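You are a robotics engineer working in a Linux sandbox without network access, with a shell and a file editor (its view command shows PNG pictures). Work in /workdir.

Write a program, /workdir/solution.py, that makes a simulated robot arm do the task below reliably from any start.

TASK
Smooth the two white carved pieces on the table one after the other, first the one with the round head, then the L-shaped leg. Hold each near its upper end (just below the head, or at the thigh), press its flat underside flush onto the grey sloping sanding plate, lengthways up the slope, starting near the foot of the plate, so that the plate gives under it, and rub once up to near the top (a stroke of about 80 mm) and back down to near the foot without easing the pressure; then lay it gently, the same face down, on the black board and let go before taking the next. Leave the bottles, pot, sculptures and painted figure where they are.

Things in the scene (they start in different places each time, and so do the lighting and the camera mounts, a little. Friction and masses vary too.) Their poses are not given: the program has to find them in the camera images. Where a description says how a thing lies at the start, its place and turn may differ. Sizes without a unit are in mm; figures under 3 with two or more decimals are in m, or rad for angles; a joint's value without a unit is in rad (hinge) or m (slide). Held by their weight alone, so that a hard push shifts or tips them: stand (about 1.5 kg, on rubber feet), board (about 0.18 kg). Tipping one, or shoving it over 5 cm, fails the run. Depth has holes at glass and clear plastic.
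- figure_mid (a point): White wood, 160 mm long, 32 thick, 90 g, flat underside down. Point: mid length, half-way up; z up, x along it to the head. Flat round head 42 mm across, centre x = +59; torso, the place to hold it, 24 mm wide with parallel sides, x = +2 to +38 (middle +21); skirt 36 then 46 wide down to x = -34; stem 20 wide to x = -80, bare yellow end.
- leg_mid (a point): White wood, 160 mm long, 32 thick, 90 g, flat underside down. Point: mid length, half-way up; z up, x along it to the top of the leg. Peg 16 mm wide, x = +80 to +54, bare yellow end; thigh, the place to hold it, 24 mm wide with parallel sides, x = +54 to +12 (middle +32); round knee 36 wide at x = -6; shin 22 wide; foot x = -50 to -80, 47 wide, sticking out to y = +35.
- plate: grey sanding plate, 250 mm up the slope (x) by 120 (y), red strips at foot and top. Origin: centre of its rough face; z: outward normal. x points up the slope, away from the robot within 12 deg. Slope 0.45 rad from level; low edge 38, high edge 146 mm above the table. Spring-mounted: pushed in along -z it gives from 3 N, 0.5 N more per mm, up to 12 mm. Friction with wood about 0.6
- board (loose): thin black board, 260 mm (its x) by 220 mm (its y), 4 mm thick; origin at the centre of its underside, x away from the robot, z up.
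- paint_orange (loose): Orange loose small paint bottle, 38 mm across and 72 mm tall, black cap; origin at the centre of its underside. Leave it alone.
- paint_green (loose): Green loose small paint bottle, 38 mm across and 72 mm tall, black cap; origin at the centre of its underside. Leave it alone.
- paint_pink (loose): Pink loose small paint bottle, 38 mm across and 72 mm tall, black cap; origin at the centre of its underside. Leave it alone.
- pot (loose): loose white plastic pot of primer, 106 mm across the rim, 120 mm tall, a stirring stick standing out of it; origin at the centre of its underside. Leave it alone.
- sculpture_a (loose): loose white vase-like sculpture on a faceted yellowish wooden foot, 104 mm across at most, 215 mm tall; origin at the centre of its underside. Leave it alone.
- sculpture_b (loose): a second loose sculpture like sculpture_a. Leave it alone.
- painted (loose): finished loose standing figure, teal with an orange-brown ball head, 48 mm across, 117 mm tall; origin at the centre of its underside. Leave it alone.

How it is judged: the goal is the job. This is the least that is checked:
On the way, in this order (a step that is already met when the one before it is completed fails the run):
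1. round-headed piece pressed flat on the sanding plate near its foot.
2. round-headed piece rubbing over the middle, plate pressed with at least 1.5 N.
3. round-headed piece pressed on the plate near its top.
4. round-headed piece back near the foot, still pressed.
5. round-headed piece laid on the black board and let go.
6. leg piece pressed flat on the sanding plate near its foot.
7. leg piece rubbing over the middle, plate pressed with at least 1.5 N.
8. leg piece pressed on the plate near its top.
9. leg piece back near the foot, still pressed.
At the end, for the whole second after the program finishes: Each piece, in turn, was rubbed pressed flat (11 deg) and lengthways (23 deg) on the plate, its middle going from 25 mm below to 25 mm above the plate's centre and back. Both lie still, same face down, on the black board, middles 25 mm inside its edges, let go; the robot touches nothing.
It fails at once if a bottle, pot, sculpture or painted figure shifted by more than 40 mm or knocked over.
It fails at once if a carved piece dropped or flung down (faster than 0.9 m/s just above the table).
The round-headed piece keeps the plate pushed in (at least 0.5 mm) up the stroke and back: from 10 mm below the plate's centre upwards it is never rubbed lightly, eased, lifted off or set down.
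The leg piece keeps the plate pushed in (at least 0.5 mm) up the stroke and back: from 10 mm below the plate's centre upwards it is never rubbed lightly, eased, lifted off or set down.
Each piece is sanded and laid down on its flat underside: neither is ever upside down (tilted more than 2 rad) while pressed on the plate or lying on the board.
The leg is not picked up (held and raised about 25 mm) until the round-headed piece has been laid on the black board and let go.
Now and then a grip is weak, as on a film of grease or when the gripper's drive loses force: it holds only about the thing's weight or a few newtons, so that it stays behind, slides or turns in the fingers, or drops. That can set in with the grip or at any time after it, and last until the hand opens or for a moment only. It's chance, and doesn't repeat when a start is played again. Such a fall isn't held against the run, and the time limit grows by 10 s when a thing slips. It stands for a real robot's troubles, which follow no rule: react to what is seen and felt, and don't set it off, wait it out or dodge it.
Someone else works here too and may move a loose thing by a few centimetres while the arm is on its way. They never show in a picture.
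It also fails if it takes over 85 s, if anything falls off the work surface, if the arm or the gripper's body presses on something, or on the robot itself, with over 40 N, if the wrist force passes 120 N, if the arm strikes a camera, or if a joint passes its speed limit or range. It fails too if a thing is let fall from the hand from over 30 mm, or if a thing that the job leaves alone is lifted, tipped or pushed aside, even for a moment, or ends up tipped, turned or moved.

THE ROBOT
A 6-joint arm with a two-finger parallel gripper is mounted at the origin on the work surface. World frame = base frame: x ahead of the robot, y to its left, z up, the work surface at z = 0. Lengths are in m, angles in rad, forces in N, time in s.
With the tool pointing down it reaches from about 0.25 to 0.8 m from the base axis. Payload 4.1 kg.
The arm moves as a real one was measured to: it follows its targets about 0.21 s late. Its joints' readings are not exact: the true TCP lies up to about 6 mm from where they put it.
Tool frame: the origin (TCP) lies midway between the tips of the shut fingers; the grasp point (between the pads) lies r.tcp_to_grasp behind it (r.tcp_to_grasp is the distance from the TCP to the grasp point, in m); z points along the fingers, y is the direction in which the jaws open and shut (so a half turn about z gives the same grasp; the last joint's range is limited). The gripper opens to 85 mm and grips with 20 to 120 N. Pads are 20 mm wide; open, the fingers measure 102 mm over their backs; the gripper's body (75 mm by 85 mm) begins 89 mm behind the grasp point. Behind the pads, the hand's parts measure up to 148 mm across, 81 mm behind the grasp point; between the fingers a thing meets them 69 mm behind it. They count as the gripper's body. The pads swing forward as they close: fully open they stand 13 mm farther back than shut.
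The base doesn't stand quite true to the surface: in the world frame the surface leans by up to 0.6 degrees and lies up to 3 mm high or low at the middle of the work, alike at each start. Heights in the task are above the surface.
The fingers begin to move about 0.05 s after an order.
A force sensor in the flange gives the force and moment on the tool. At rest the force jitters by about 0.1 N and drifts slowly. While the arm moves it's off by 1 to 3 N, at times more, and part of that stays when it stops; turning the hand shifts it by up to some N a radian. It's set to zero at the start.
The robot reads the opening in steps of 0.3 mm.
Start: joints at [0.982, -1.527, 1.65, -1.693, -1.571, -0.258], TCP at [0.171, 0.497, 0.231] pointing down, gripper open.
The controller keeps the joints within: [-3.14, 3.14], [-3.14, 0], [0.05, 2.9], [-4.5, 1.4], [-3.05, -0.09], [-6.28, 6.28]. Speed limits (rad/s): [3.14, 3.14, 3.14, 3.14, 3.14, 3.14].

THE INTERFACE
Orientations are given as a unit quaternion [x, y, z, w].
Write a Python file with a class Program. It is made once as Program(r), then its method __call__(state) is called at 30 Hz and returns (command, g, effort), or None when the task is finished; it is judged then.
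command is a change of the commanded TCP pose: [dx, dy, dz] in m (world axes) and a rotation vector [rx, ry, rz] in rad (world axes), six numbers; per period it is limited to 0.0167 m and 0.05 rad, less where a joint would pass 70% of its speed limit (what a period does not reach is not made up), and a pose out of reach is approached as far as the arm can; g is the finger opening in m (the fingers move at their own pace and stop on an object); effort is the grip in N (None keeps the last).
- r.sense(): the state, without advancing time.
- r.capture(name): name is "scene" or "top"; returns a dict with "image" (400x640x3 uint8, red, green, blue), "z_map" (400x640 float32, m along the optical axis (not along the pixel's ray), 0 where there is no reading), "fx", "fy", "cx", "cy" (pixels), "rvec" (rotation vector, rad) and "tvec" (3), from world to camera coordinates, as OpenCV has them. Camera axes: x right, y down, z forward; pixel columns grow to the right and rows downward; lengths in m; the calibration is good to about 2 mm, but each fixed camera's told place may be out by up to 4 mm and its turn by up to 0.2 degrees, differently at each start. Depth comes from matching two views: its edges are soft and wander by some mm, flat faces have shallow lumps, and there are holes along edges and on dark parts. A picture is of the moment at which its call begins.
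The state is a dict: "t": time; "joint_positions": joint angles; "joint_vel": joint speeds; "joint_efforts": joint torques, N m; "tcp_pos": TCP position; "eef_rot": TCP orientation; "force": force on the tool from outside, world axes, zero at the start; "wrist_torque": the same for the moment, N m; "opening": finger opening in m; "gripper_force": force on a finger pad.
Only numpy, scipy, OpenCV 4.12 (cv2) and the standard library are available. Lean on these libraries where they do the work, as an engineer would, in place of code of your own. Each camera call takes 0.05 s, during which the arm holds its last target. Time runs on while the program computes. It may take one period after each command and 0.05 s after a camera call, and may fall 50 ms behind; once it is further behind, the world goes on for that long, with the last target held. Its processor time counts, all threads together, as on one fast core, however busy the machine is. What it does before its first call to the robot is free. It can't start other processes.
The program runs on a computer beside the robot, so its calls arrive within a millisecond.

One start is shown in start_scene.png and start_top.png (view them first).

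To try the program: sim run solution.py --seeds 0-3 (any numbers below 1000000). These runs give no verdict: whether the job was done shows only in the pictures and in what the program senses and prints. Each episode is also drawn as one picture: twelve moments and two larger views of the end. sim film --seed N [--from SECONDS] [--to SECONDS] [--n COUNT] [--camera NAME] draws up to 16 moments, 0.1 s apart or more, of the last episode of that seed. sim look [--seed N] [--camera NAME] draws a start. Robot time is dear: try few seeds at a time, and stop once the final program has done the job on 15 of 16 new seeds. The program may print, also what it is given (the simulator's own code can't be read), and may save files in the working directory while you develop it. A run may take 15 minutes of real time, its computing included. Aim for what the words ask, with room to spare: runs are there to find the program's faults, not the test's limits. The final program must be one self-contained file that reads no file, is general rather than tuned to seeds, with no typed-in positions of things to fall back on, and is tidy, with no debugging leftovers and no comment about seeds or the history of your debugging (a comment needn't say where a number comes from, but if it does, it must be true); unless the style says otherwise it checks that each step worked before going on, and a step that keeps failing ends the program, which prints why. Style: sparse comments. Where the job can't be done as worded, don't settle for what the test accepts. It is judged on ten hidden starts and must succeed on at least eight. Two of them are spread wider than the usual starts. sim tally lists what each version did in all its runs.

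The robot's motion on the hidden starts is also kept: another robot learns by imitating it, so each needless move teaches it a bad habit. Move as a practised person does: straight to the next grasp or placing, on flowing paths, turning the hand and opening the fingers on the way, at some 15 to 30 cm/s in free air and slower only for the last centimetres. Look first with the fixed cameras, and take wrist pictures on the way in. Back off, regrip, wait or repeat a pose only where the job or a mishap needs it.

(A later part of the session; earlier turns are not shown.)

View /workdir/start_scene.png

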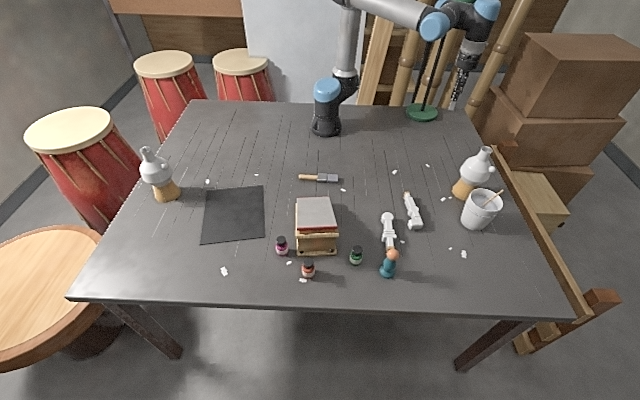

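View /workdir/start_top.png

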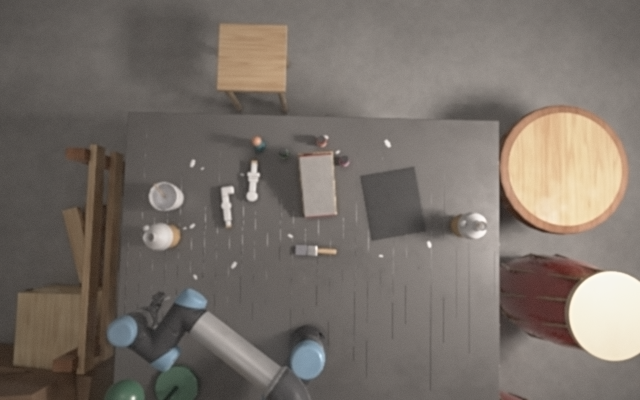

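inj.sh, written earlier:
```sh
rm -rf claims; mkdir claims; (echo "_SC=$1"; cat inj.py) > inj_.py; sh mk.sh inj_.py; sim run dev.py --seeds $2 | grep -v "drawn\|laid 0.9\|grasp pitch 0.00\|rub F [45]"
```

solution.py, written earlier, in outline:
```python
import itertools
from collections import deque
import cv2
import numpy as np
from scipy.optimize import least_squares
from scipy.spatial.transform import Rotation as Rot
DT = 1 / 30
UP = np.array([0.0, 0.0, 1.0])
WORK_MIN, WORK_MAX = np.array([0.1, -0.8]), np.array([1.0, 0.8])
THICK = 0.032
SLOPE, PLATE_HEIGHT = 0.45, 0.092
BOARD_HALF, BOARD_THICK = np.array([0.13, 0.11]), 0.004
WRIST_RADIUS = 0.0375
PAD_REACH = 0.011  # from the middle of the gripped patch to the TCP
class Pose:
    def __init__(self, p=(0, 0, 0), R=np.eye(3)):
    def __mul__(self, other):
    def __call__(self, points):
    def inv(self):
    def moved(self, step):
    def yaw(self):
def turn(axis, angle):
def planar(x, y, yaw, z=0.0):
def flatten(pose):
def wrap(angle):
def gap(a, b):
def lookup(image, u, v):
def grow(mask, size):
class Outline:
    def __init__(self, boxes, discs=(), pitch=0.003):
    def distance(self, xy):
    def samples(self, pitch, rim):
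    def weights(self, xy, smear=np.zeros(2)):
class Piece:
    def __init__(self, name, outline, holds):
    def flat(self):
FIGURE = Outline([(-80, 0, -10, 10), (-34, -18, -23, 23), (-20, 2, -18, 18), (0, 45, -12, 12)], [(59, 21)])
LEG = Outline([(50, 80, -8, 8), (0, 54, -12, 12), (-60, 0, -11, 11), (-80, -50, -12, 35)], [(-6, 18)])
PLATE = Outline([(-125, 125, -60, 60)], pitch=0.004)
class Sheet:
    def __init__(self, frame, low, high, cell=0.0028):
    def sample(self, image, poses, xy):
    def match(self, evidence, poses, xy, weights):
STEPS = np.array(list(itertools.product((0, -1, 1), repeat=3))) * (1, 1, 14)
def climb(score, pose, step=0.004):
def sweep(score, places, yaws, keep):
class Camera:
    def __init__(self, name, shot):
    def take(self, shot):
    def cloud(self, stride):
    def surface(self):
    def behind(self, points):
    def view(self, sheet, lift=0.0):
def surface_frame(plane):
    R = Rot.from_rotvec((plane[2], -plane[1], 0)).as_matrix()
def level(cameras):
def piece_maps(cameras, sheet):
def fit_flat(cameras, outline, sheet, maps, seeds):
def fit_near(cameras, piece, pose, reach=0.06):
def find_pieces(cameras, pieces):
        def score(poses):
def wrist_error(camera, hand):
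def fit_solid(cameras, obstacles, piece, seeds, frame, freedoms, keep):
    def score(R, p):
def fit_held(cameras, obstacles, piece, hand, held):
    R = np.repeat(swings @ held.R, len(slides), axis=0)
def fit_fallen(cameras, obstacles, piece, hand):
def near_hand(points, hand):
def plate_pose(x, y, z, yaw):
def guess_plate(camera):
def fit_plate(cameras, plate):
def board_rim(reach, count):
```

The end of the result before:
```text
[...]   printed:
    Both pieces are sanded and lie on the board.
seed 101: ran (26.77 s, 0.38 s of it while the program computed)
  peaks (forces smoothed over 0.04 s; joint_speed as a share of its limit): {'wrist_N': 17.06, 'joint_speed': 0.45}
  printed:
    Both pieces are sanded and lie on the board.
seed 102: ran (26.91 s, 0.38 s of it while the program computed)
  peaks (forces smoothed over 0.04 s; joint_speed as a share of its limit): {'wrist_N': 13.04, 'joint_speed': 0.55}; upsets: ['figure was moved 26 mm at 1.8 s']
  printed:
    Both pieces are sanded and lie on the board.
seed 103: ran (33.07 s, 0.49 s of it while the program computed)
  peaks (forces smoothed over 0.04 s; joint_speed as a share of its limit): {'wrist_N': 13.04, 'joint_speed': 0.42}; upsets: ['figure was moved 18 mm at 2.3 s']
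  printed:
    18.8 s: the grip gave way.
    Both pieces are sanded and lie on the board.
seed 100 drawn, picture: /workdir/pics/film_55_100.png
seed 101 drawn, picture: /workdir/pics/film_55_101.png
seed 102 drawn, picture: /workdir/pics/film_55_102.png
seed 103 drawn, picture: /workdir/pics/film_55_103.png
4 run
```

```bash
cd /workdir && python3 - <<'E'
import cv2,numpy as np
ims=[cv2.imread(f'pics/film_55_{s}.png')[675:] for s in range(100,104)]
cv2.imwrite('o2.png',np.vstack(ims))
E
sim tally | tail -3
```

View /workdir/o2.png

View /workdir/pics/film_55_103.png

```text
version 11, dev.py: 4 runs, on seeds 23-26; peak wrist force 19 N, highest fall 24 mm, largest shift of a thing to be left alone 54 mm
version 12, dev.py: 1 runs, on seeds 13; peak wrist force 14 N, highest fall 0 mm, largest shift of a thing to be left alone 0 mm
version 13, solution.py as it stands: 4 runs, on seeds 100-103; peak wrist force 17 N, highest fall 0 mm, largest shift of a thing to be left alone 0 mm
```

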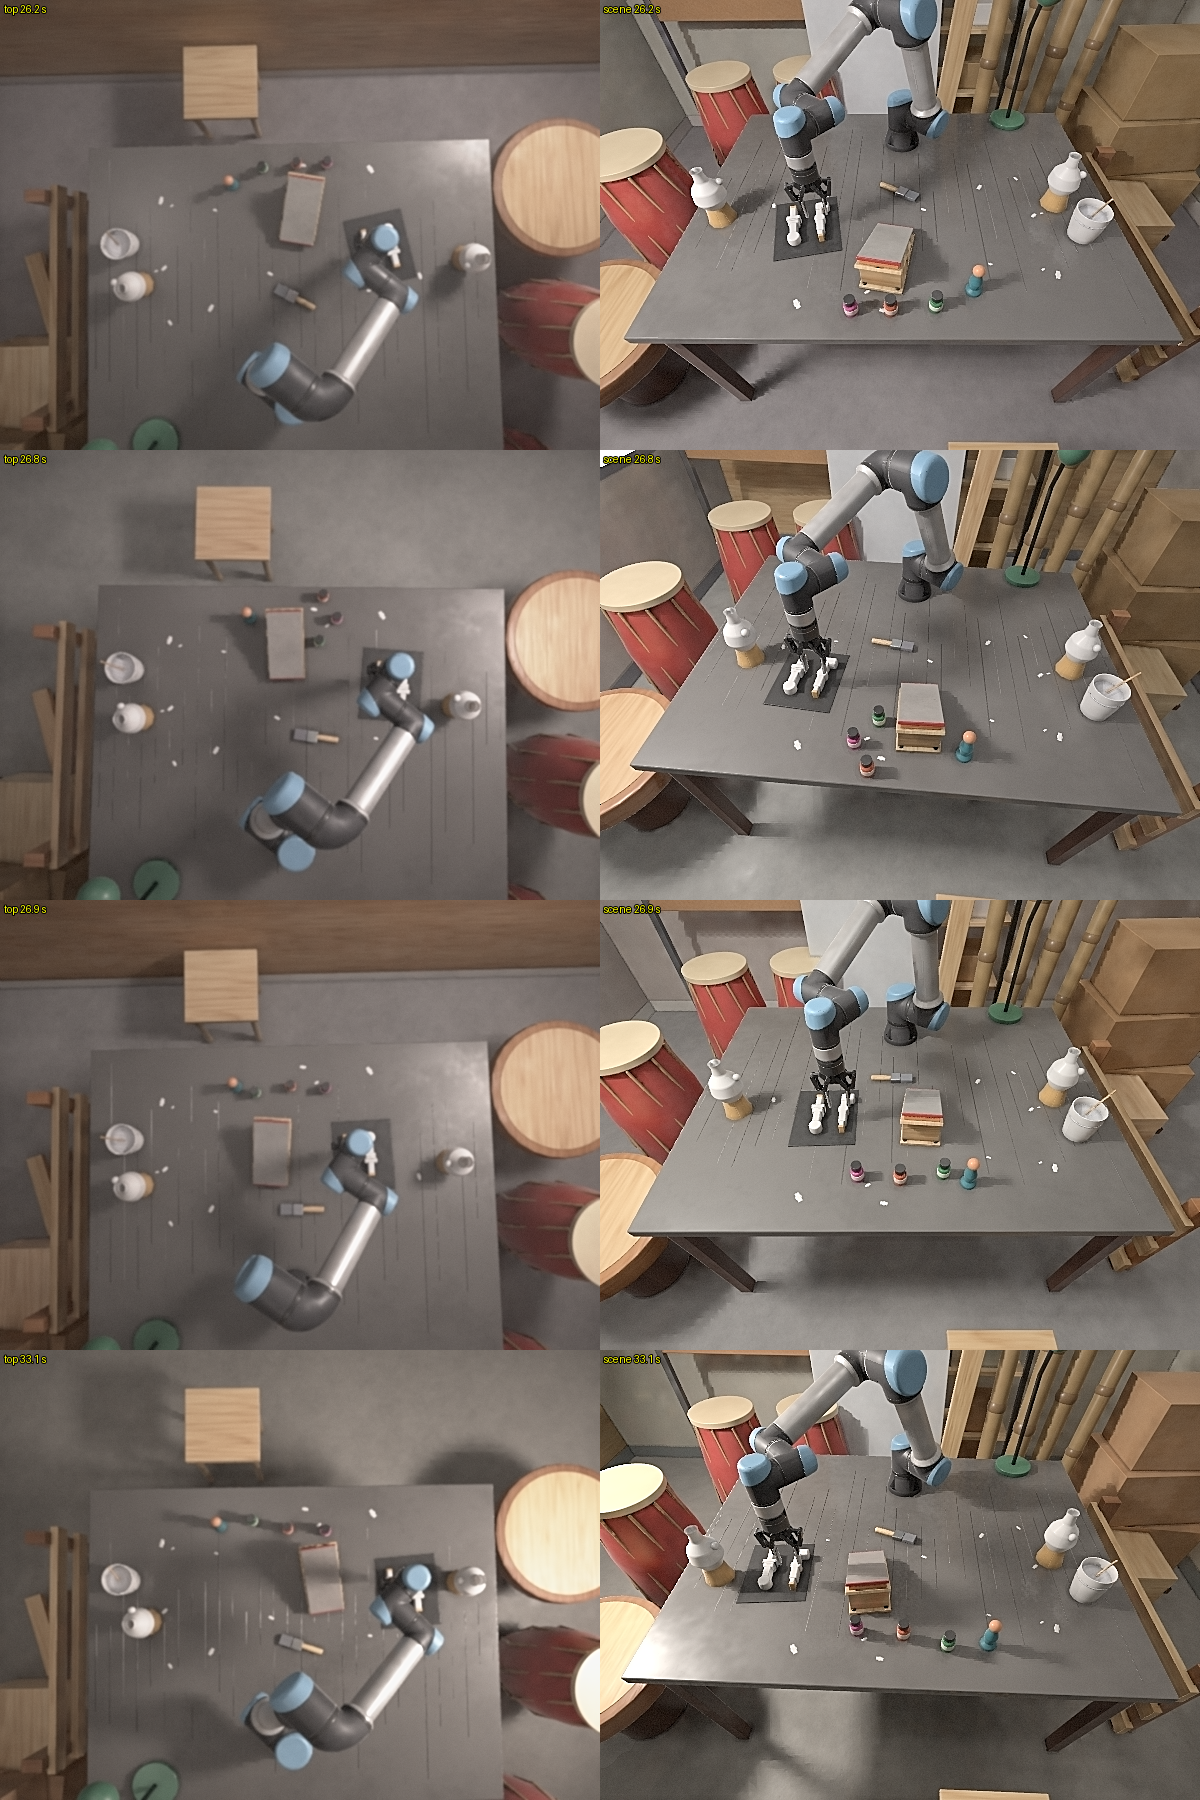

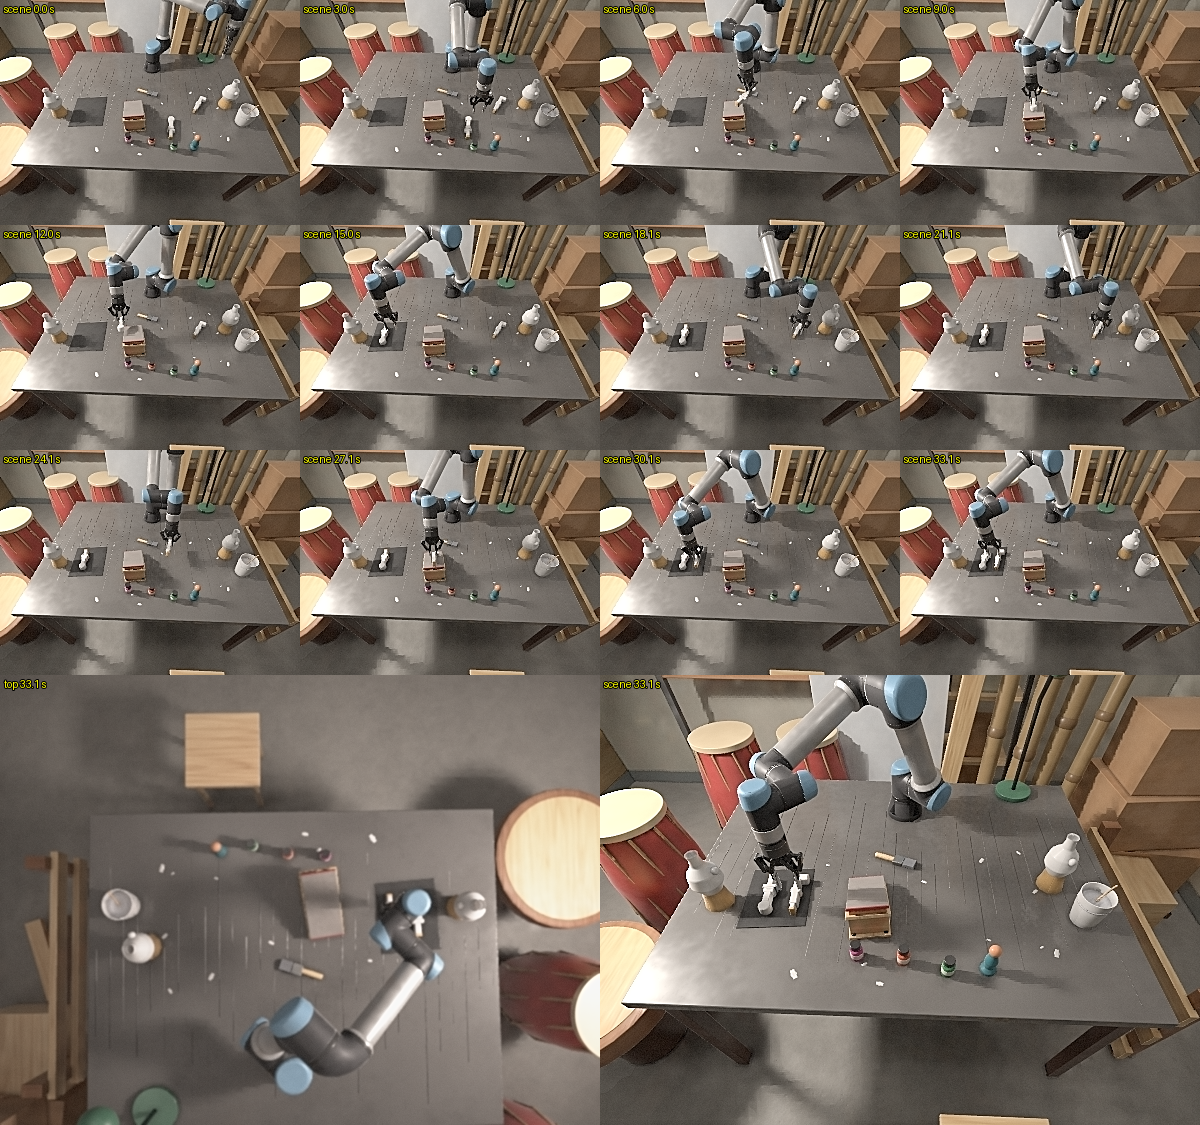

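```bash
cd /workdir && ls -lt logs | head -20; ls -t pics | head -30; cat shots.py
```

```text
total 1382420
-rw-r--r-- 1 agent agent 40450976 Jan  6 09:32 27941_5577.pkl
-rw-r--r-- 1 agent agent 47846761 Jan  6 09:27 27671_30752.pkl
-rw-r--r-- 1 agent agent 35168162 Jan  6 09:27 27664_30754.pkl
-rw-r--r-- 1 agent agent 31328961 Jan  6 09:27 27657_30753.pkl
-rw-r--r-- 1 agent agent 40306902 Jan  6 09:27 27653_30751.pkl
-rw-r--r-- 1 agent agent 31379335 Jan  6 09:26 27596_24930.pkl
-rw-r--r-- 1 agent agent 35021555 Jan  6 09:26 27595_24935.pkl
-rw-r--r-- 1 agent agent 29553027 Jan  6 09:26 27594_24932.pkl
-rw-r--r-- 1 agent agent 31365253 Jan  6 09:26 27591_24933.pkl
-rw-r--r-- 1 agent agent 64265830 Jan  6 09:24 27469_16283.pkl
-rw-r--r-- 1 agent agent 53075832 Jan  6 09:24 27457_16285.pkl
-rw-r--r-- 1 agent agent 42201233 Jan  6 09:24 27449_16287.pkl
-rw-r--r-- 1 agent agent 33194976 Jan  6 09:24 27448_16284.pkl
-rw-r--r-- 1 agent agent 45876573 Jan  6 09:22 27334_8440.pkl
-rw-r--r-- 1 agent agent 42164199 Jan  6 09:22 27327_8437.pkl
-rw-r--r-- 1 agent agent 36722230 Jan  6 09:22 27327_8442.pkl
-rw-r--r-- 1 agent agent 23906978 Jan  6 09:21 27317_8436.pkl
-rw-r--r-- 1 agent agent 43959805 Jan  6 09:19 27199_1050.pkl
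-rw-r--r-- 1 agent agent 42219381 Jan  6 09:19 27194_1048.pkl
film_55_103.png
film_55_102.png
film_55_101.png
film_55_100.png
film_51_13.png
film_50_26.png
film_50_25.png
film_50_24.png
film_50_23.png
film_46_22.png
film_46_21.png
film_46_20.png
film_46_19.png
film_42_21.png
film_42_20.png
film_42_19.png
film_42_18.png
part_2_17.png
film_38_18.png
film_38_17.png
film_38_16.png
film_38_15.png
part_1_15.png
film_34_16.png
film_34_15.png
film_34_14.png
film_34_13.png
part_0_13.png
film_30_13.png
film_30_12.png
from plot import *
from scipy.spatial.transform import Rotation as Rot
d=load(sys.argv[1]);t0,t1=map(float,sys.argv[2:4]);out={'scene':[],'top':[]}
for t,n,c,st,i in d['shots']:
    if not t0<=t<=t1: continue
    cam=Camera(n,c);p=cam.pose.inv()(st['tcp_pos']);u,v=p[:2]/p[2]*cam.f+cam.c
    im=cv2.resize(cv2.getRectSubPix(c['image'][...,::-1].copy(),(90,90),(u,v)),None,fx=3.3,fy=3.3,interpolation=cv2.INTER_CUBIC)
    cv2.putText(im,'%s %.2f'%(n,t),(3,14),0,.5,(0,255,255));cv2.circle(im,(148,148),2,(0,0,255),-1);out[n].append(im)
ims=out['scene']+out['top'];k=6
ims+=[ims[0]*0]*(-len(ims)%k)
cv2.imwrite('o1.png',np.vstack([np.hstack(ims[i:i+k]) for i in range(0,len(ims),k)]))
```

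```bash
cd /workdir && python3 - <<'E'
import pickle,cv2,numpy as np
rows=[]
for f in ['27671_30752','27664_30754','27657_30753','27653_30751']:
    d=pickle.load(open(f'logs/{f}.pkl','rb'))
    s=[x for x in d['shots'] if x[1]=='scene']
    a,b=s[0][2]['image'][...,::-1].copy(),s[-1][2]['image'][...,::-1].copy()
    cv2.putText(a,f+' %.1f'%d['log'][-1]['t'],(5,20),0,.6,(0,255,255))
    rows.append(np.hstack([a,b])[50:340])
    print(f,d['log'][-1]['t'])
cv2.imwrite('o2.png',np.vstack(rows))
E
```

View /workdir/o2.png

```text
27671_30752 45.4167
27664_30754 39.2417
27657_30753 28.1667
27653_30751 29.0833
```

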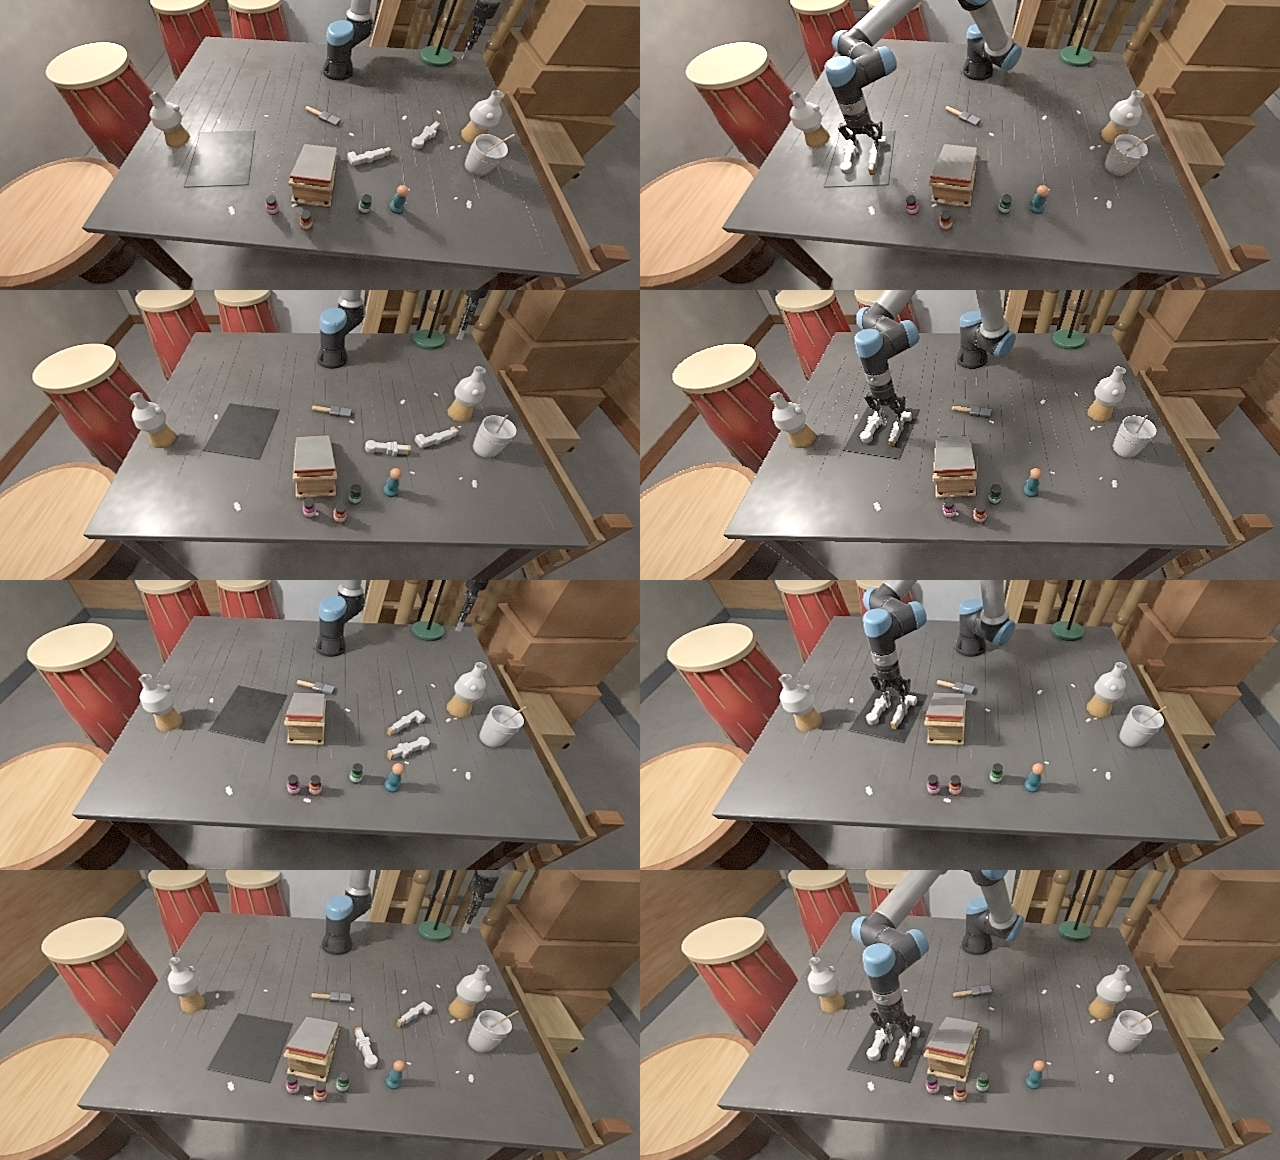

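```bash
cd /workdir && python3 - <<'E'
import pickle,cv2,numpy as np
rows=[]
for f in ['27671_30752','27664_30754','27657_30753','27653_30751','27334_8440','27327_8437','27327_8442','27317_8436']:
    d=pickle.load(open(f'logs/{f}.pkl','rb'))
    s=[x for x in d['shots'] if x[1]=='scene']
    a,b=s[0][2]['image'][...,::-1].copy(),s[-1][2]['image'][...,::-1].copy()
    m=np.dstack([a.mean(2),a.mean(2),b.mean(2)]).astype(np.uint8)
    cv2.putText(m,f+' %.1f'%d['log'][-1]['t'],(5,70),0,.6,(0,255,255))
    rows.append(m[50:340])
cv2.imwrite('o2.png',np.vstack([np.hstack(rows[i:i+2]) for i in range(0,8,2)]))
d=pickle.load(open('logs/27653_30751.pkl','rb'))
last=None
for l in d['log']:
    if l['note']!=last: print('%.2f'%l['t'],l['note'],np.round(l['tcp_pos'],3),round(l['opening'],4)); last=l['note']
print([(round(t,1),n) for t,n,*_ in d['shots']])
E
```

View /workdir/o2.png

```text
0.00 advance/pick/reach [0.171 0.497 0.231] 0.0855
3.77 advance/pick/reach/settle [0.665 0.15  0.016] 0.0539
3.87 advance/pick/close_on/close_on/wait [0.665 0.15  0.012] 0.0539
4.17 advance/pick/close_on/close_on/follow [0.666 0.15  0.009] 0.0195
4.23 advance/sand/carry [0.666 0.15  0.009] 0.0195
5.88 advance/sand/feel [ 0.607 -0.038  0.116] 0.0195
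6.52 advance/sand/rub/rub/wait [ 0.618 -0.044  0.091] 0.0195
6.78 advance/sand/rub/rub [ 0.62  -0.044  0.086] 0.0195
9.18 advance/lay_on_board/put_down/carry [ 0.626 -0.045  0.088] 0.0195
11.07 advance/lay_on_board/put_down/feel [ 0.655 -0.314  0.034] 0.0195
11.90 advance/lay_on_board/put_down/open_hand/open_hand/wait [ 0.656 -0.317  0.012] 0.0195
12.10 advance/pick/reach [ 0.656 -0.317  0.011] 0.0403
15.57 advance/pick/reach/settle [0.469 0.287 0.018] 0.0539
15.67 advance/pick/close_on/close_on/wait [0.469 0.288 0.014] 0.0539
15.97 advance/pick/close_on/close_on/follow [0.469 0.288 0.011] 0.0195
16.03 advance/sand/carry [0.47  0.288 0.011] 0.0195
18.18 advance/sand/feel [ 0.613 -0.039  0.115] 0.0195
18.75 advance/sand/rub/rub/wait [ 0.625 -0.045  0.095] 0.0195
19.02 advance/sand/rub/rub [ 0.627 -0.046  0.09 ] 0.0195
21.42 advance/lay_on_board/put_down/carry [ 0.633 -0.047  0.092] 0.0195
22.93 advance/search/settle [ 0.633 -0.163  0.118] 0.0016
23.13 advance/pick/reach [ 0.634 -0.186  0.111] 0.0208
25.05 advance/pick/reach/settle [ 0.47  -0.056  0.017] 0.0539
25.15 advance/pick/close_on/close_on/wait [ 0.47  -0.056  0.013] 0.0539
25.45 advance/pick/close_on/close_on/follow [ 0.47  -0.056  0.01 ] 0.0195
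25.52 advance/lay_on_board/put_down/carry [ 0.471 -0.056  0.01 ] 0.0195
27.48 advance/lay_on_board/put_down/feel [ 0.674 -0.228  0.034] 0.0195
28.25 advance/lay_on_board/put_down/open_hand/open_hand/wait [ 0.676 -0.23   0.013] 0.0195
28.45 withdraw/follow [ 0.676 -0.23   0.012] 0.0403
29.02 withdraw/settle [ 0.677 -0.231  0.062] 0.0539
29.08  [ 0.677 -0.231  0.07 ] 0.0539
[(0.0, 'scene'), (0.0, 'top'), (2.6, 'scene'), (2.6, 'top'), (3.2, 'scene'), (5.0, 'scene'), (9.2, 'scene'), (14.6, 'scene'), (15.0, 'scene'), (16.8, 'scene'), (21.4, 'scene'), (22.2, 'scene'), (22.4, 'scene'), (22.4, 'scene'), (22.8, 'scene'), (23.1, 'scene'), (23.1, 'top'), (24.1, 'scene'), (24.5, 'scene'), (25.5, 'scene'), (26.3, 'scene'), (29.1, 'scene')]
```

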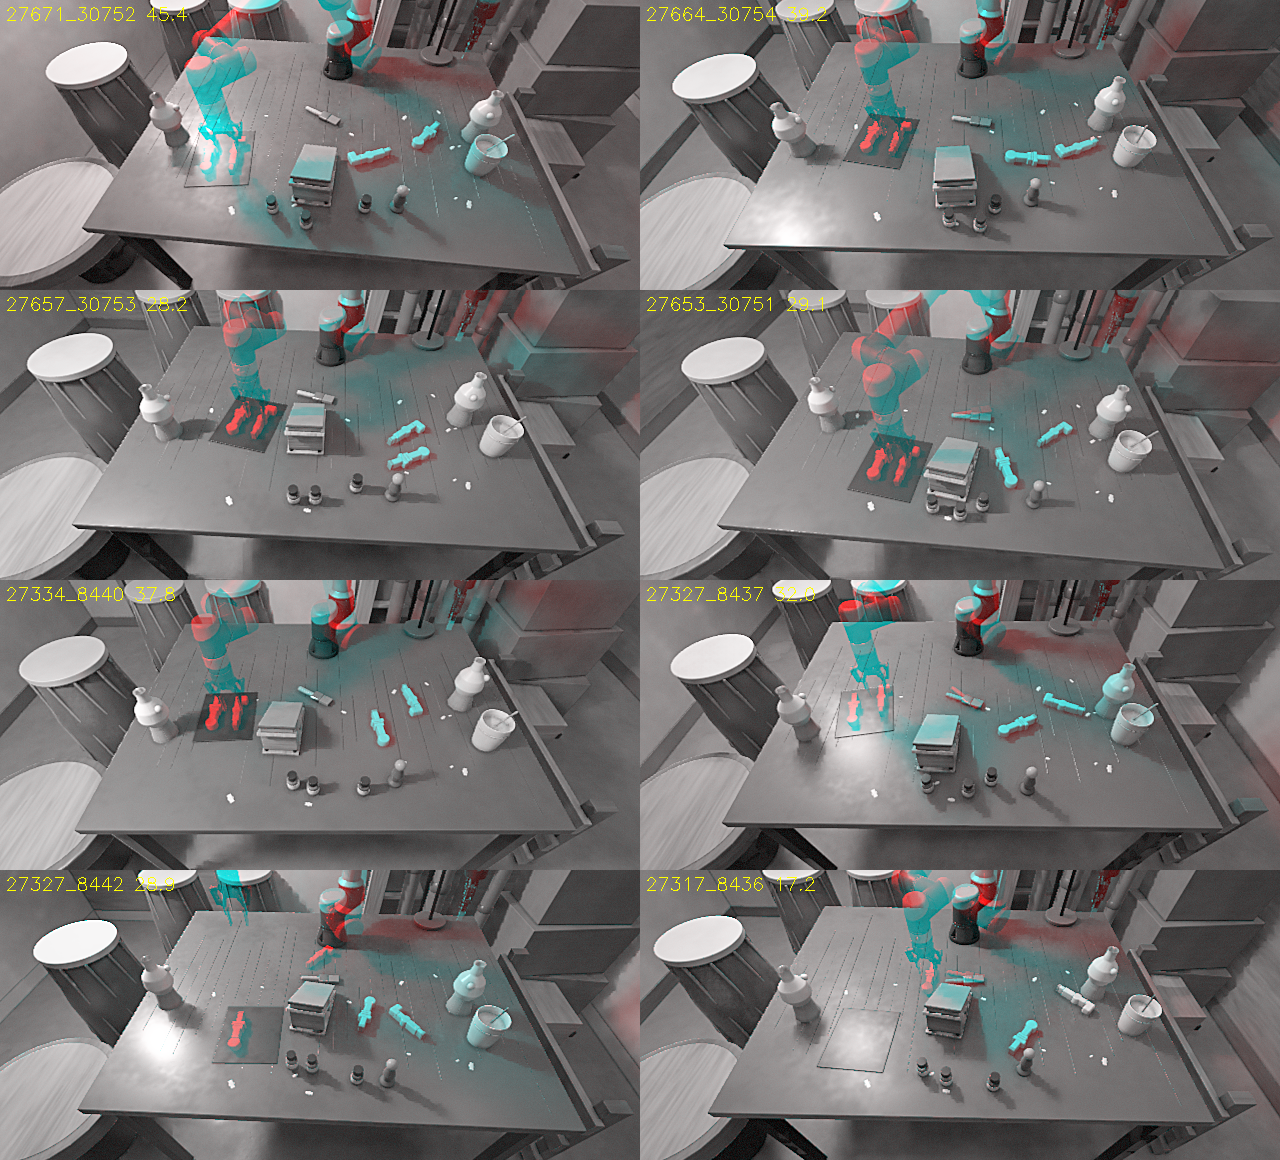

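```bash
cd /workdir && export OMP_NUM_THREADS=1 && python3 - <<'E'
import pickle,cv2,numpy as np
from solution import *
rows=[]
for f in ['27941_5577','27671_30752','27664_30754','27657_30753','27653_30751','27334_8440']:
    d=pickle.load(open(f'logs/{f}.pkl','rb'))
    cams=[Camera(n,c) for t,n,c,*_ in d['shots'][:2]]
    level(cams)
    sh=Sheet(Pose(),(0.2,-0.25),(0.6,0.25),0.005)
    ims=[]
    for c in cams:
        h,col=c.view(sh,0.008)
        ims.append(cv2.applyColorMap(np.clip(np.nan_to_num(h)/0.03*255,0,255).astype(np.uint8),cv2.COLORMAP_JET))
    ims.append(col[...,::-1].copy())
    H=d['H'];i0,j0=int((−0.25+0.8)/0.005) if False else 110,20
    ims.append(cv2.applyColorMap(np.clip(H[110:210,20:100]/0.03*255,0,255).astype(np.uint8),cv2.COLORMAP_JET))
    rows.append(np.vstack([cv2.resize(i,(240,300),interpolation=cv2.INTER_NEAREST) for i in ims]))
cv2.imwrite('o2.png',np.hstack(rows))
E
```

```text
  File "<stdin>", line 14
    H=d['H'];i0,j0=int((−0.25+0.8)/0.005) if False else 110,20
                        ^
SyntaxError: invalid character '−' (U+2212)
```

```bash
cd /workdir && export OMP_NUM_THREADS=1 && cat > br.py <<'E'
import pickle,cv2,numpy as np
from solution import *
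rows=[]
for f in ['27941_5577','27671_30752','27664_30754','27657_30753','27653_30751','27334_8440']:
    d=pickle.load(open(f'logs/{f}.pkl','rb'))
    cams=[Camera(n,c) for t,n,c,*_ in d['shots'][:2]]
    level(cams)
    sh=Sheet(Pose(),(0.2,-0.25),(0.6,0.25),0.005)
    ims=[]
    for c in cams:
        h,col=c.view(sh,0.008)
        ims.append(cv2.applyColorMap(np.clip(np.nan_to_num(h)/0.03*255,0,255).astype(np.uint8),cv2.COLORMAP_JET))
    ims.append(col[...,::-1].copy())
    H=d['H']
    ims.append(cv2.applyColorMap(np.clip(H[110:210,20:100]/0.03*255,0,255).astype(np.uint8),cv2.COLORMAP_JET))
    rows.append(np.vstack([cv2.resize(i,(240,300),interpolation=cv2.INTER_NEAREST) for i in ims]))
cv2.imwrite('o2.png',np.hstack(rows))
E
python3 br.py
```

View /workdir/o2.png

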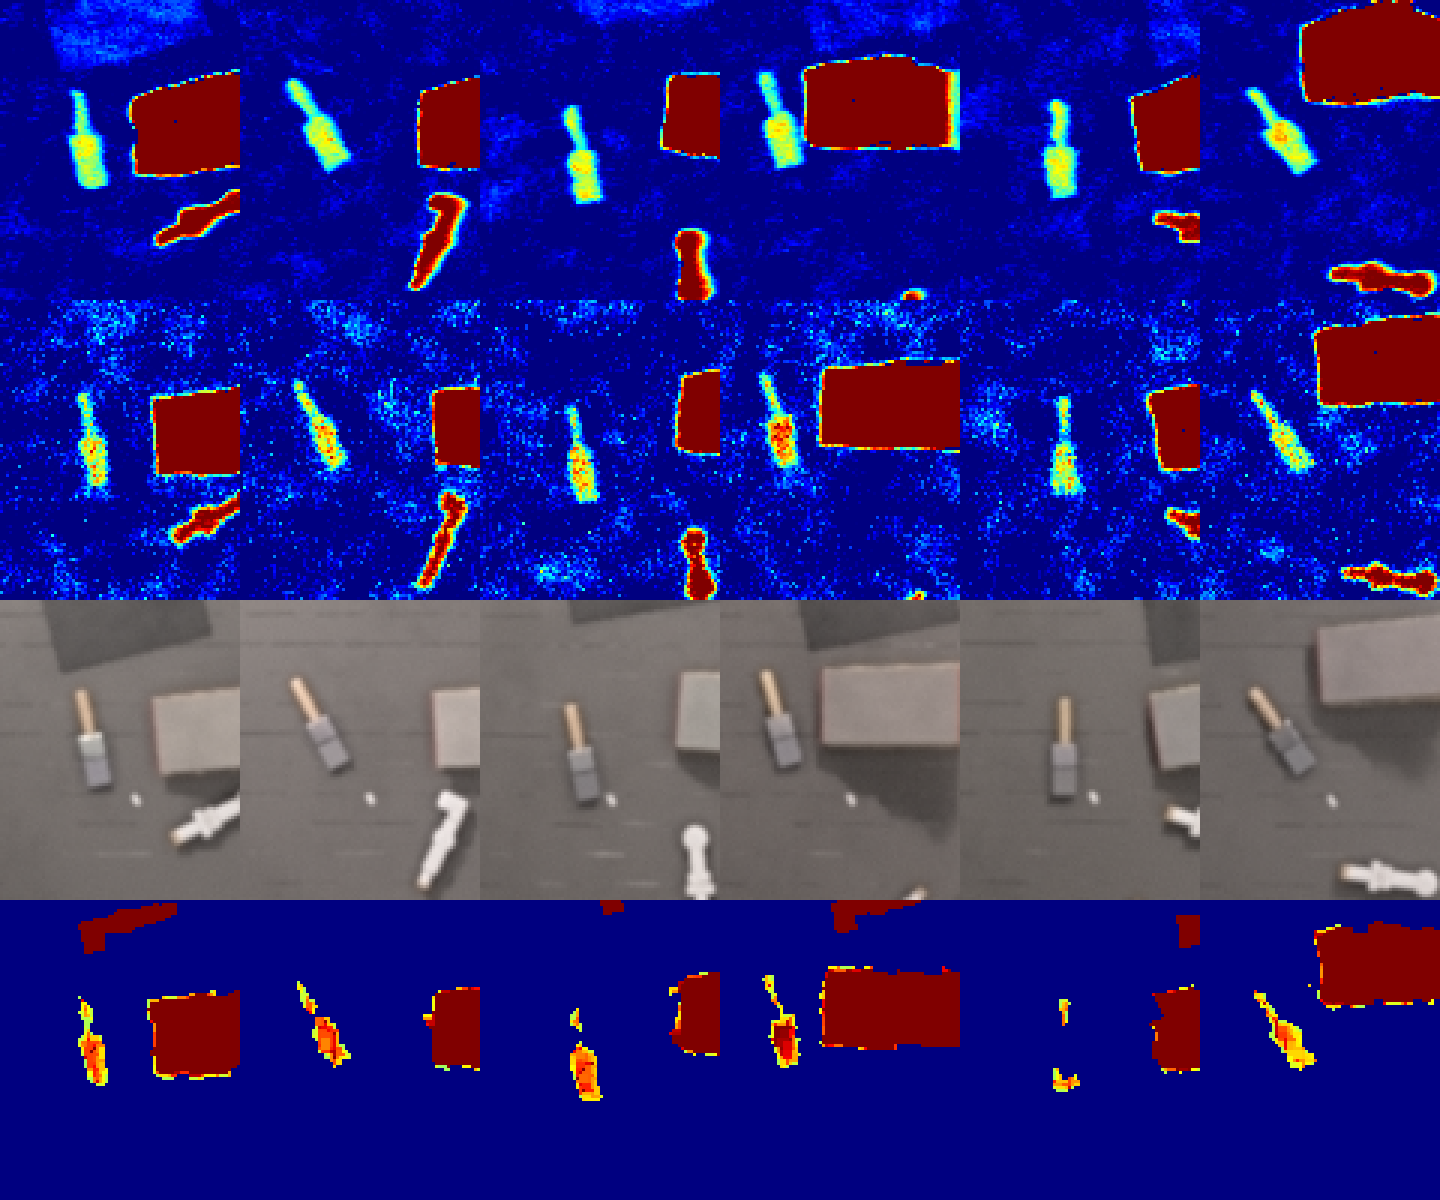

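```bash
cd /workdir && export OMP_NUM_THREADS=1 && cat > br2.py <<'E'
import pickle,cv2,numpy as np,glob
from solution import *
seen=set();ims=[]
for f in sorted(glob.glob('logs/*.pkl')):
    try: d=pickle.load(open(f,'rb'))
    except Exception: continue
    if 'shots' not in d: continue
    key=tuple(np.round(np.ravel(d['shots'][0][2]['tvec']),4))
    if key in seen: continue
    seen.add(key)
    cams=[Camera(n,c) for t,n,c,*_ in d['shots'][:2]]
    level(cams)
    sh=Sheet(Pose(),WORK_MIN,WORK_MAX,0.005)
    def m(lows):
        p=np.vstack([q[q[:,2]>l] for q,l in zip([c.cloud(1) for c in cams],lows)])
        p=p[(p>(*WORK_MIN,0)).all(1)&(p<(*WORK_MAX,0.235)).all(1)]
        H=np.zeros(sh.xy.shape[:2],np.float32)
        idx=tuple(((p[:,i]-WORK_MIN[i])/0.005+.5).astype(int).clip(0,s-1) for i,s in zip((1,0),H.shape))
        np.maximum.at(H,idx,p[:,2])
        H[cv2.blur((H>0).astype(np.float32),(3,3))<0.3]=0
        return cv2.morphologyEx(H,cv2.MORPH_CLOSE,np.ones((3,3)))>0
    a,b=m((.016,.016)),m((.012,.016))
    im=np.dstack([a*255,a*255,b*255]).astype(np.uint8)
    ims.append(im[40:290,10:170])
print(len(ims))
ims+=[ims[0]*0]*(-len(ims)%9)
cv2.imwrite('o2.png',cv2.resize(np.vstack([np.hstack(ims[i:i+9]) for i in range(0,len(ims),9)]),None,fx=1.3,fy=1.3,interpolation=cv2.INTER_NEAREST))
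E
python3 br2.py
```

View /workdir/o2.png

```text
27
```

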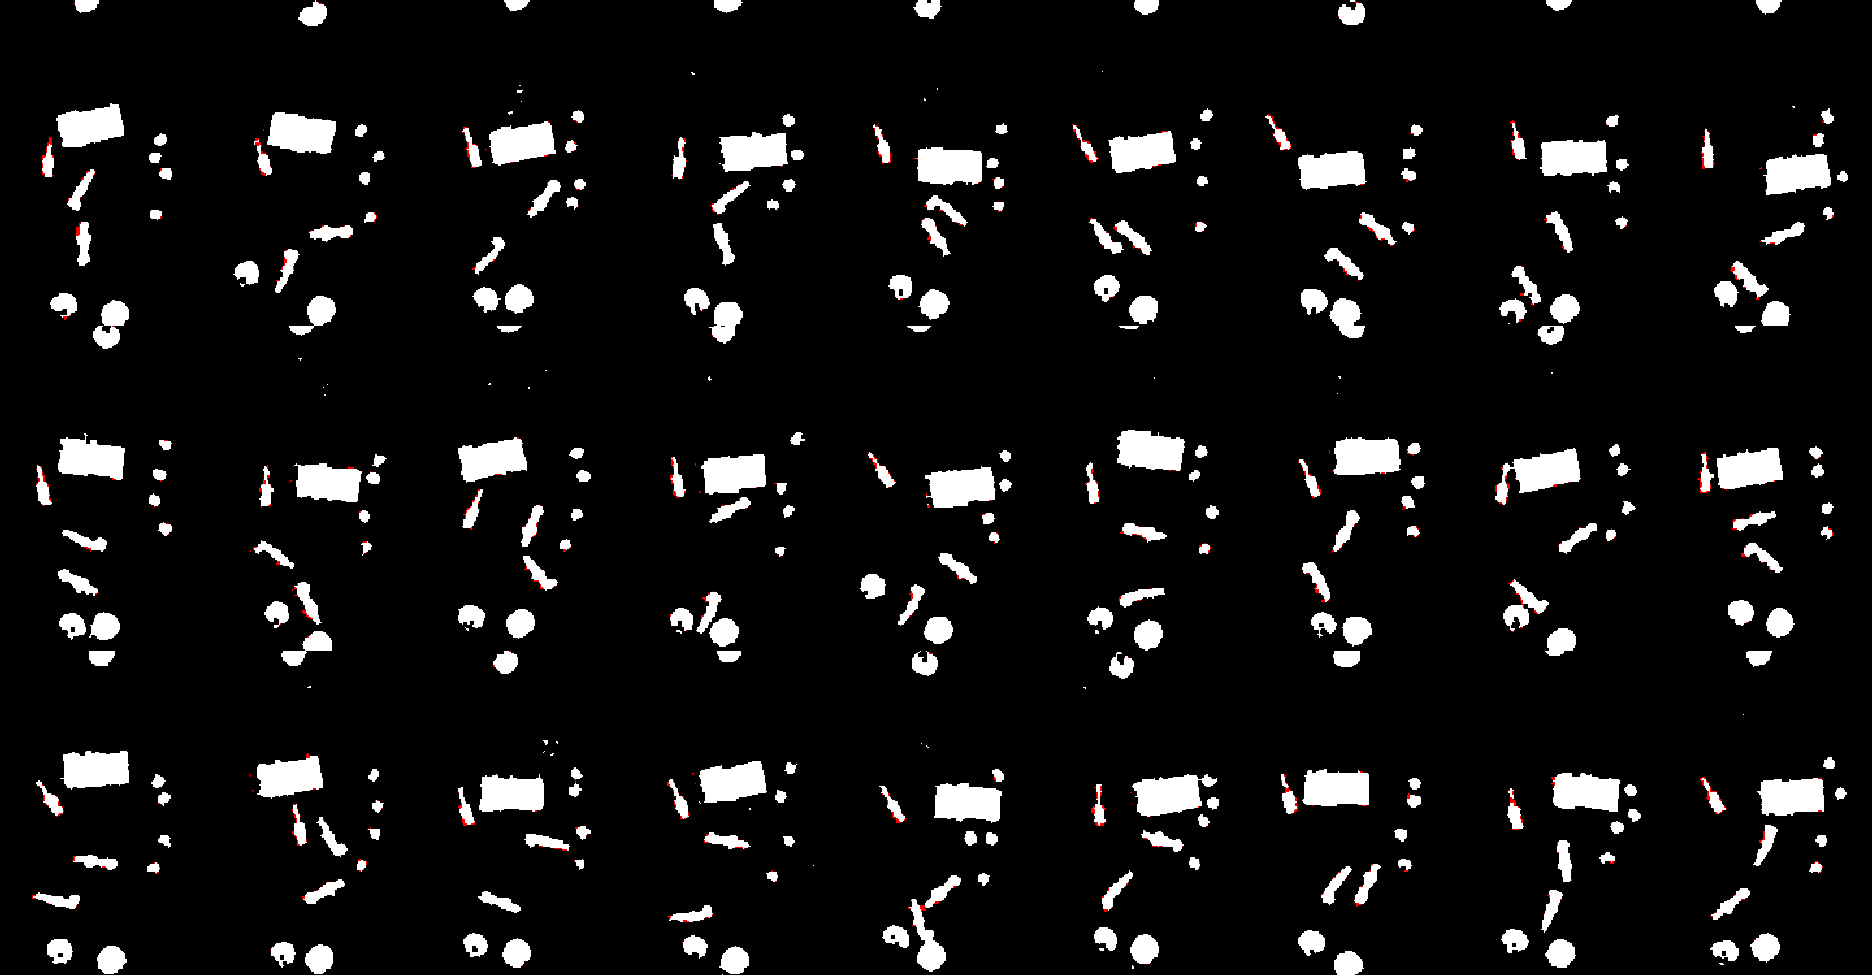

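```bash
cd /workdir && md5sum solution.py; sim run solution.py --seeds 104-107
```

```text
d3ea49b8b9062751e38f53218737127a  solution.py
seed 104: ran (31.86 s, 0.53 s of it while the program computed)
  peaks (forces smoothed over 0.04 s; joint_speed as a share of its limit): {'wrist_N': 53.87, 'joint_speed': 0.56}
  printed:
    17.8 s: the grip gave way.
    Both pieces are sanded and lie on the board.
seed 105: ran (29.92 s, 0.39 s of it while the program computed)
  peaks (forces smoothed over 0.04 s; joint_speed as a share of its limit): {'wrist_N': 9.13, 'joint_speed': 0.36}; upsets: ['figure was moved 29 mm at 2.5 s']
  printed:
    Both pieces are sanded and lie on the board.
seed 106: ran (33.93 s, 0.53 s of it while the program computed)
  peaks (forces smoothed over 0.04 s; joint_speed as a share of its limit): {'wrist_N': 57.56, 'joint_speed': 0.36}
  printed:
    6.4 s: the round-headed piece met the plate +12 mm from where it should.
    Both pieces are sanded and lie on the board.
seed 107: ran (26.92 s, 0.38 s of it while the program computed)
  peaks (forces smoothed over 0.04 s; joint_speed as a share of its limit): {'wrist_N': 15.29, 'joint_speed': 0.32}
  printed:
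    Both pieces are sanded and lie on the board.
seed 104 drawn, picture: /workdir/pics/film_59_104.png
seed 105 drawn, picture: /workdir/pics/film_59_105.png
seed 106 drawn, picture: /workdir/pics/film_59_106.png
seed 107 drawn, picture: /workdir/pics/film_59_107.png
4 run
```

```bash
cd /workdir && sim film --seed 104 --from 16.5 --to 22.5 --n 16; sim film --seed 106 --from 4 --to 11.5 --n 16; sim tally | tail -1
```

```text
picture: /workdir/pics/part_3_104.png
picture: /workdir/pics/part_4_106.png
version 13, solution.py as it stands: 8 runs, on seeds 100-107; peak wrist force 58 N, highest fall 0 mm, largest shift of a thing to be left alone 0 mm
```

View /workdir/pics/part_3_104.png

View /workdir/pics/part_4_106.png

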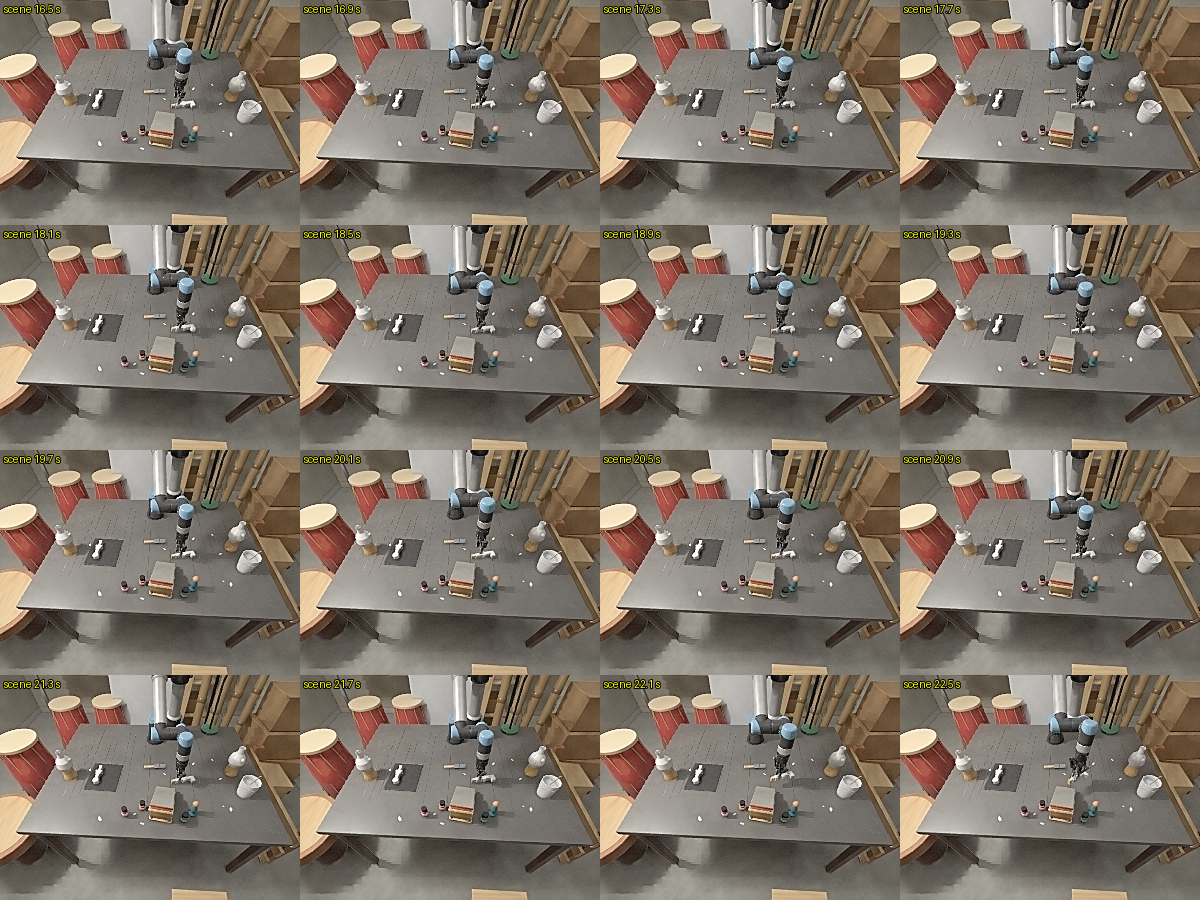

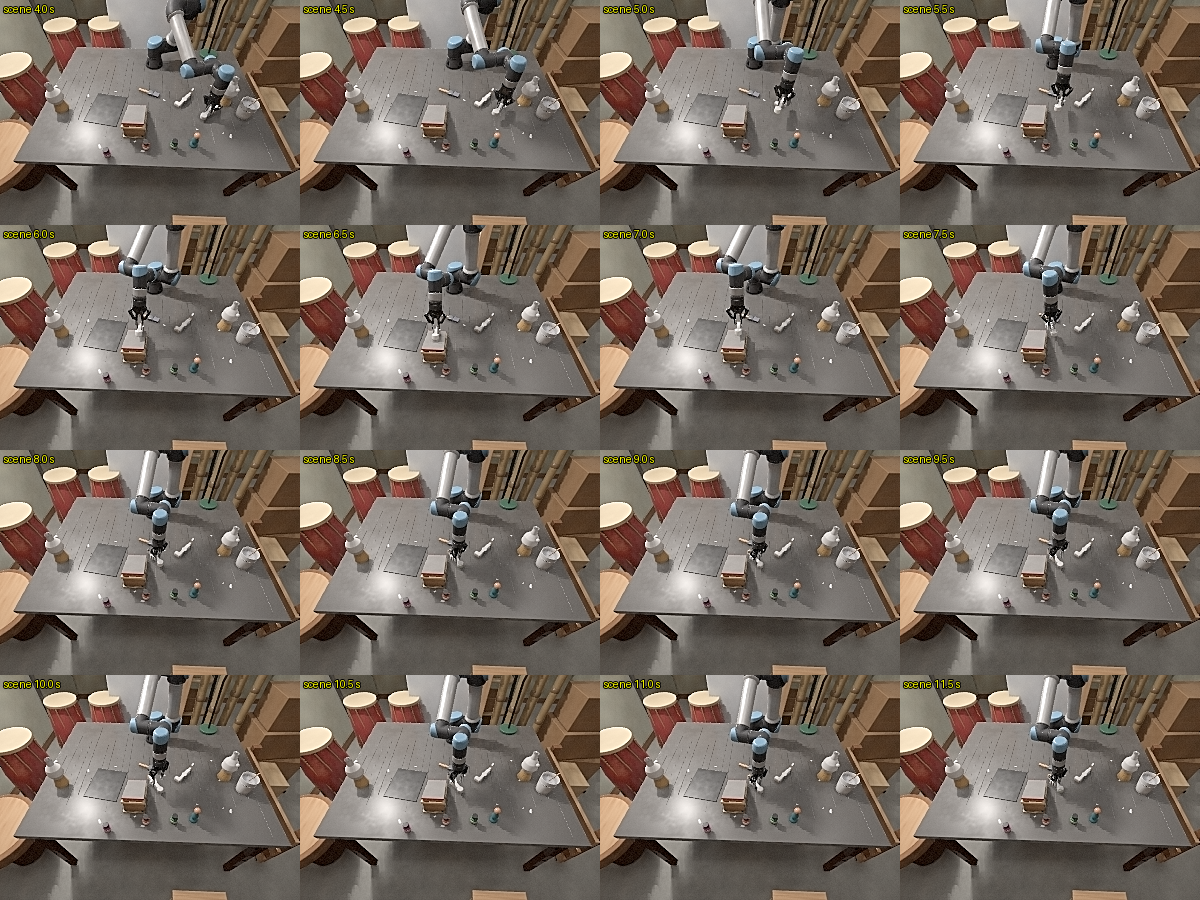

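```bash
cd /workdir && cat inj.sh; cat inj*.py | head -40; export OMP_NUM_THREADS=1; python3 - <<'E'
import pickle,glob,numpy as np,os
for f in sorted(glob.glob('logs/*.pkl'),key=os.path.getmtime)[-26:]:
    d=pickle.load(open(f,'rb'));L=d['log']
    segs=[];last=None
    for i,l in enumerate(L):
        n=l['note']
        k='aside' if 'set_aside' in n else 'board' if 'lay_on' in n else None
        if k!=last:
            segs.append([k,i,i]);last=k
        segs[-1][2]=i
    out=[]
    for k,a,b in segs:
        if k:
            F=np.array([l['force'] for l in L[a:b+8]]);j=np.argmax(F[:,2])
            out.append('%s t%.1f F%.0f g%.0f %s'%(k,L[a+j]['t'],F[j,2],L[a+j]['gripper_force'],L[a+j]['note'].split('/')[-1]))
    print(f,out)
E
```

```text
rm -rf claims; mkdir claims; (echo "_SC=$1"; cat inj.py) > inj_.py; sh mk.sh inj_.py; sim run dev.py --seeds $2 | grep -v "drawn\|laid 0.9\|grasp 0 pitch 0.00 jaws 0.054 clear 0.[01]\|rub F [45]"

def _claim():
    for i in range(len(_SC)):
        try:
            _os.close(_os.open('/workdir/claims/%d'%i,_os.O_CREAT|_os.O_EXCL));return _SC[i]
        except FileExistsError: pass
_I={}
def _inject(s,st,out,names):
    if 'sc' not in _I: _I['sc']=_claim();print('SCENARIO',_I['sc'])
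    k,where,delay,gap_,ticks=_I['sc']
    if 'done' in _I: return out
    piece=next((p for p in s.pieces if not p.laid),None)
    if 't0' not in _I and piece is s.pieces[k] and where in names: _I['t0']=st['t']
    if 't0' in _I and st['t']>=_I['t0']+delay:
        if 'n' not in _I: print('  INJECT %.1f'%st['t'],s.tcp.p.round(3))
        _I['n']=_I.get('n',0)+1
        if _I['n']>ticks or out[1]>0: _I['done']=1;return out
        return out[0],gap_,out[2]
    return out
_SC=[(0,'sand',1.3,.02403,14),(0,'rub',0.8,.0239,999),(1,'put_down',0.55,.045,14),(1,'rub',1.9,.0239,3)]

def _claim():
    for i in range(len(_SC)):
        try:
            _os.close(_os.open('/workdir/claims/%d'%i,_os.O_CREAT|_os.O_EXCL));return _SC[i]
        except FileExistsError: pass
_I={}
def _inject(s,st,out,names):
    if 'sc' not in _I: _I['sc']=_claim();print('SCENARIO',_I['sc'])
    k,where,delay,gap_,ticks=_I['sc']
    if 'done' in _I: return out
    piece=next((p for p in s.pieces if not p.laid),None)
    if 't0' not in _I and piece is s.pieces[k] and where in names: _I['t0']=st['t']
    if 't0' in _I and st['t']>=_I['t0']+delay:
        if 'n' not in _I: print('  INJECT %.1f'%st['t'],s.tcp.p.round(3))
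        _I['n']=_I.get('n',0)+1
        if _I['n']>ticks or out[1]>0: _I['done']=1;return out
        return out[0],gap_,out[2]
    return out
Traceback (most recent call last):
  File "<stdin>", line 10, in <module>
IndexError: list index out of range
```

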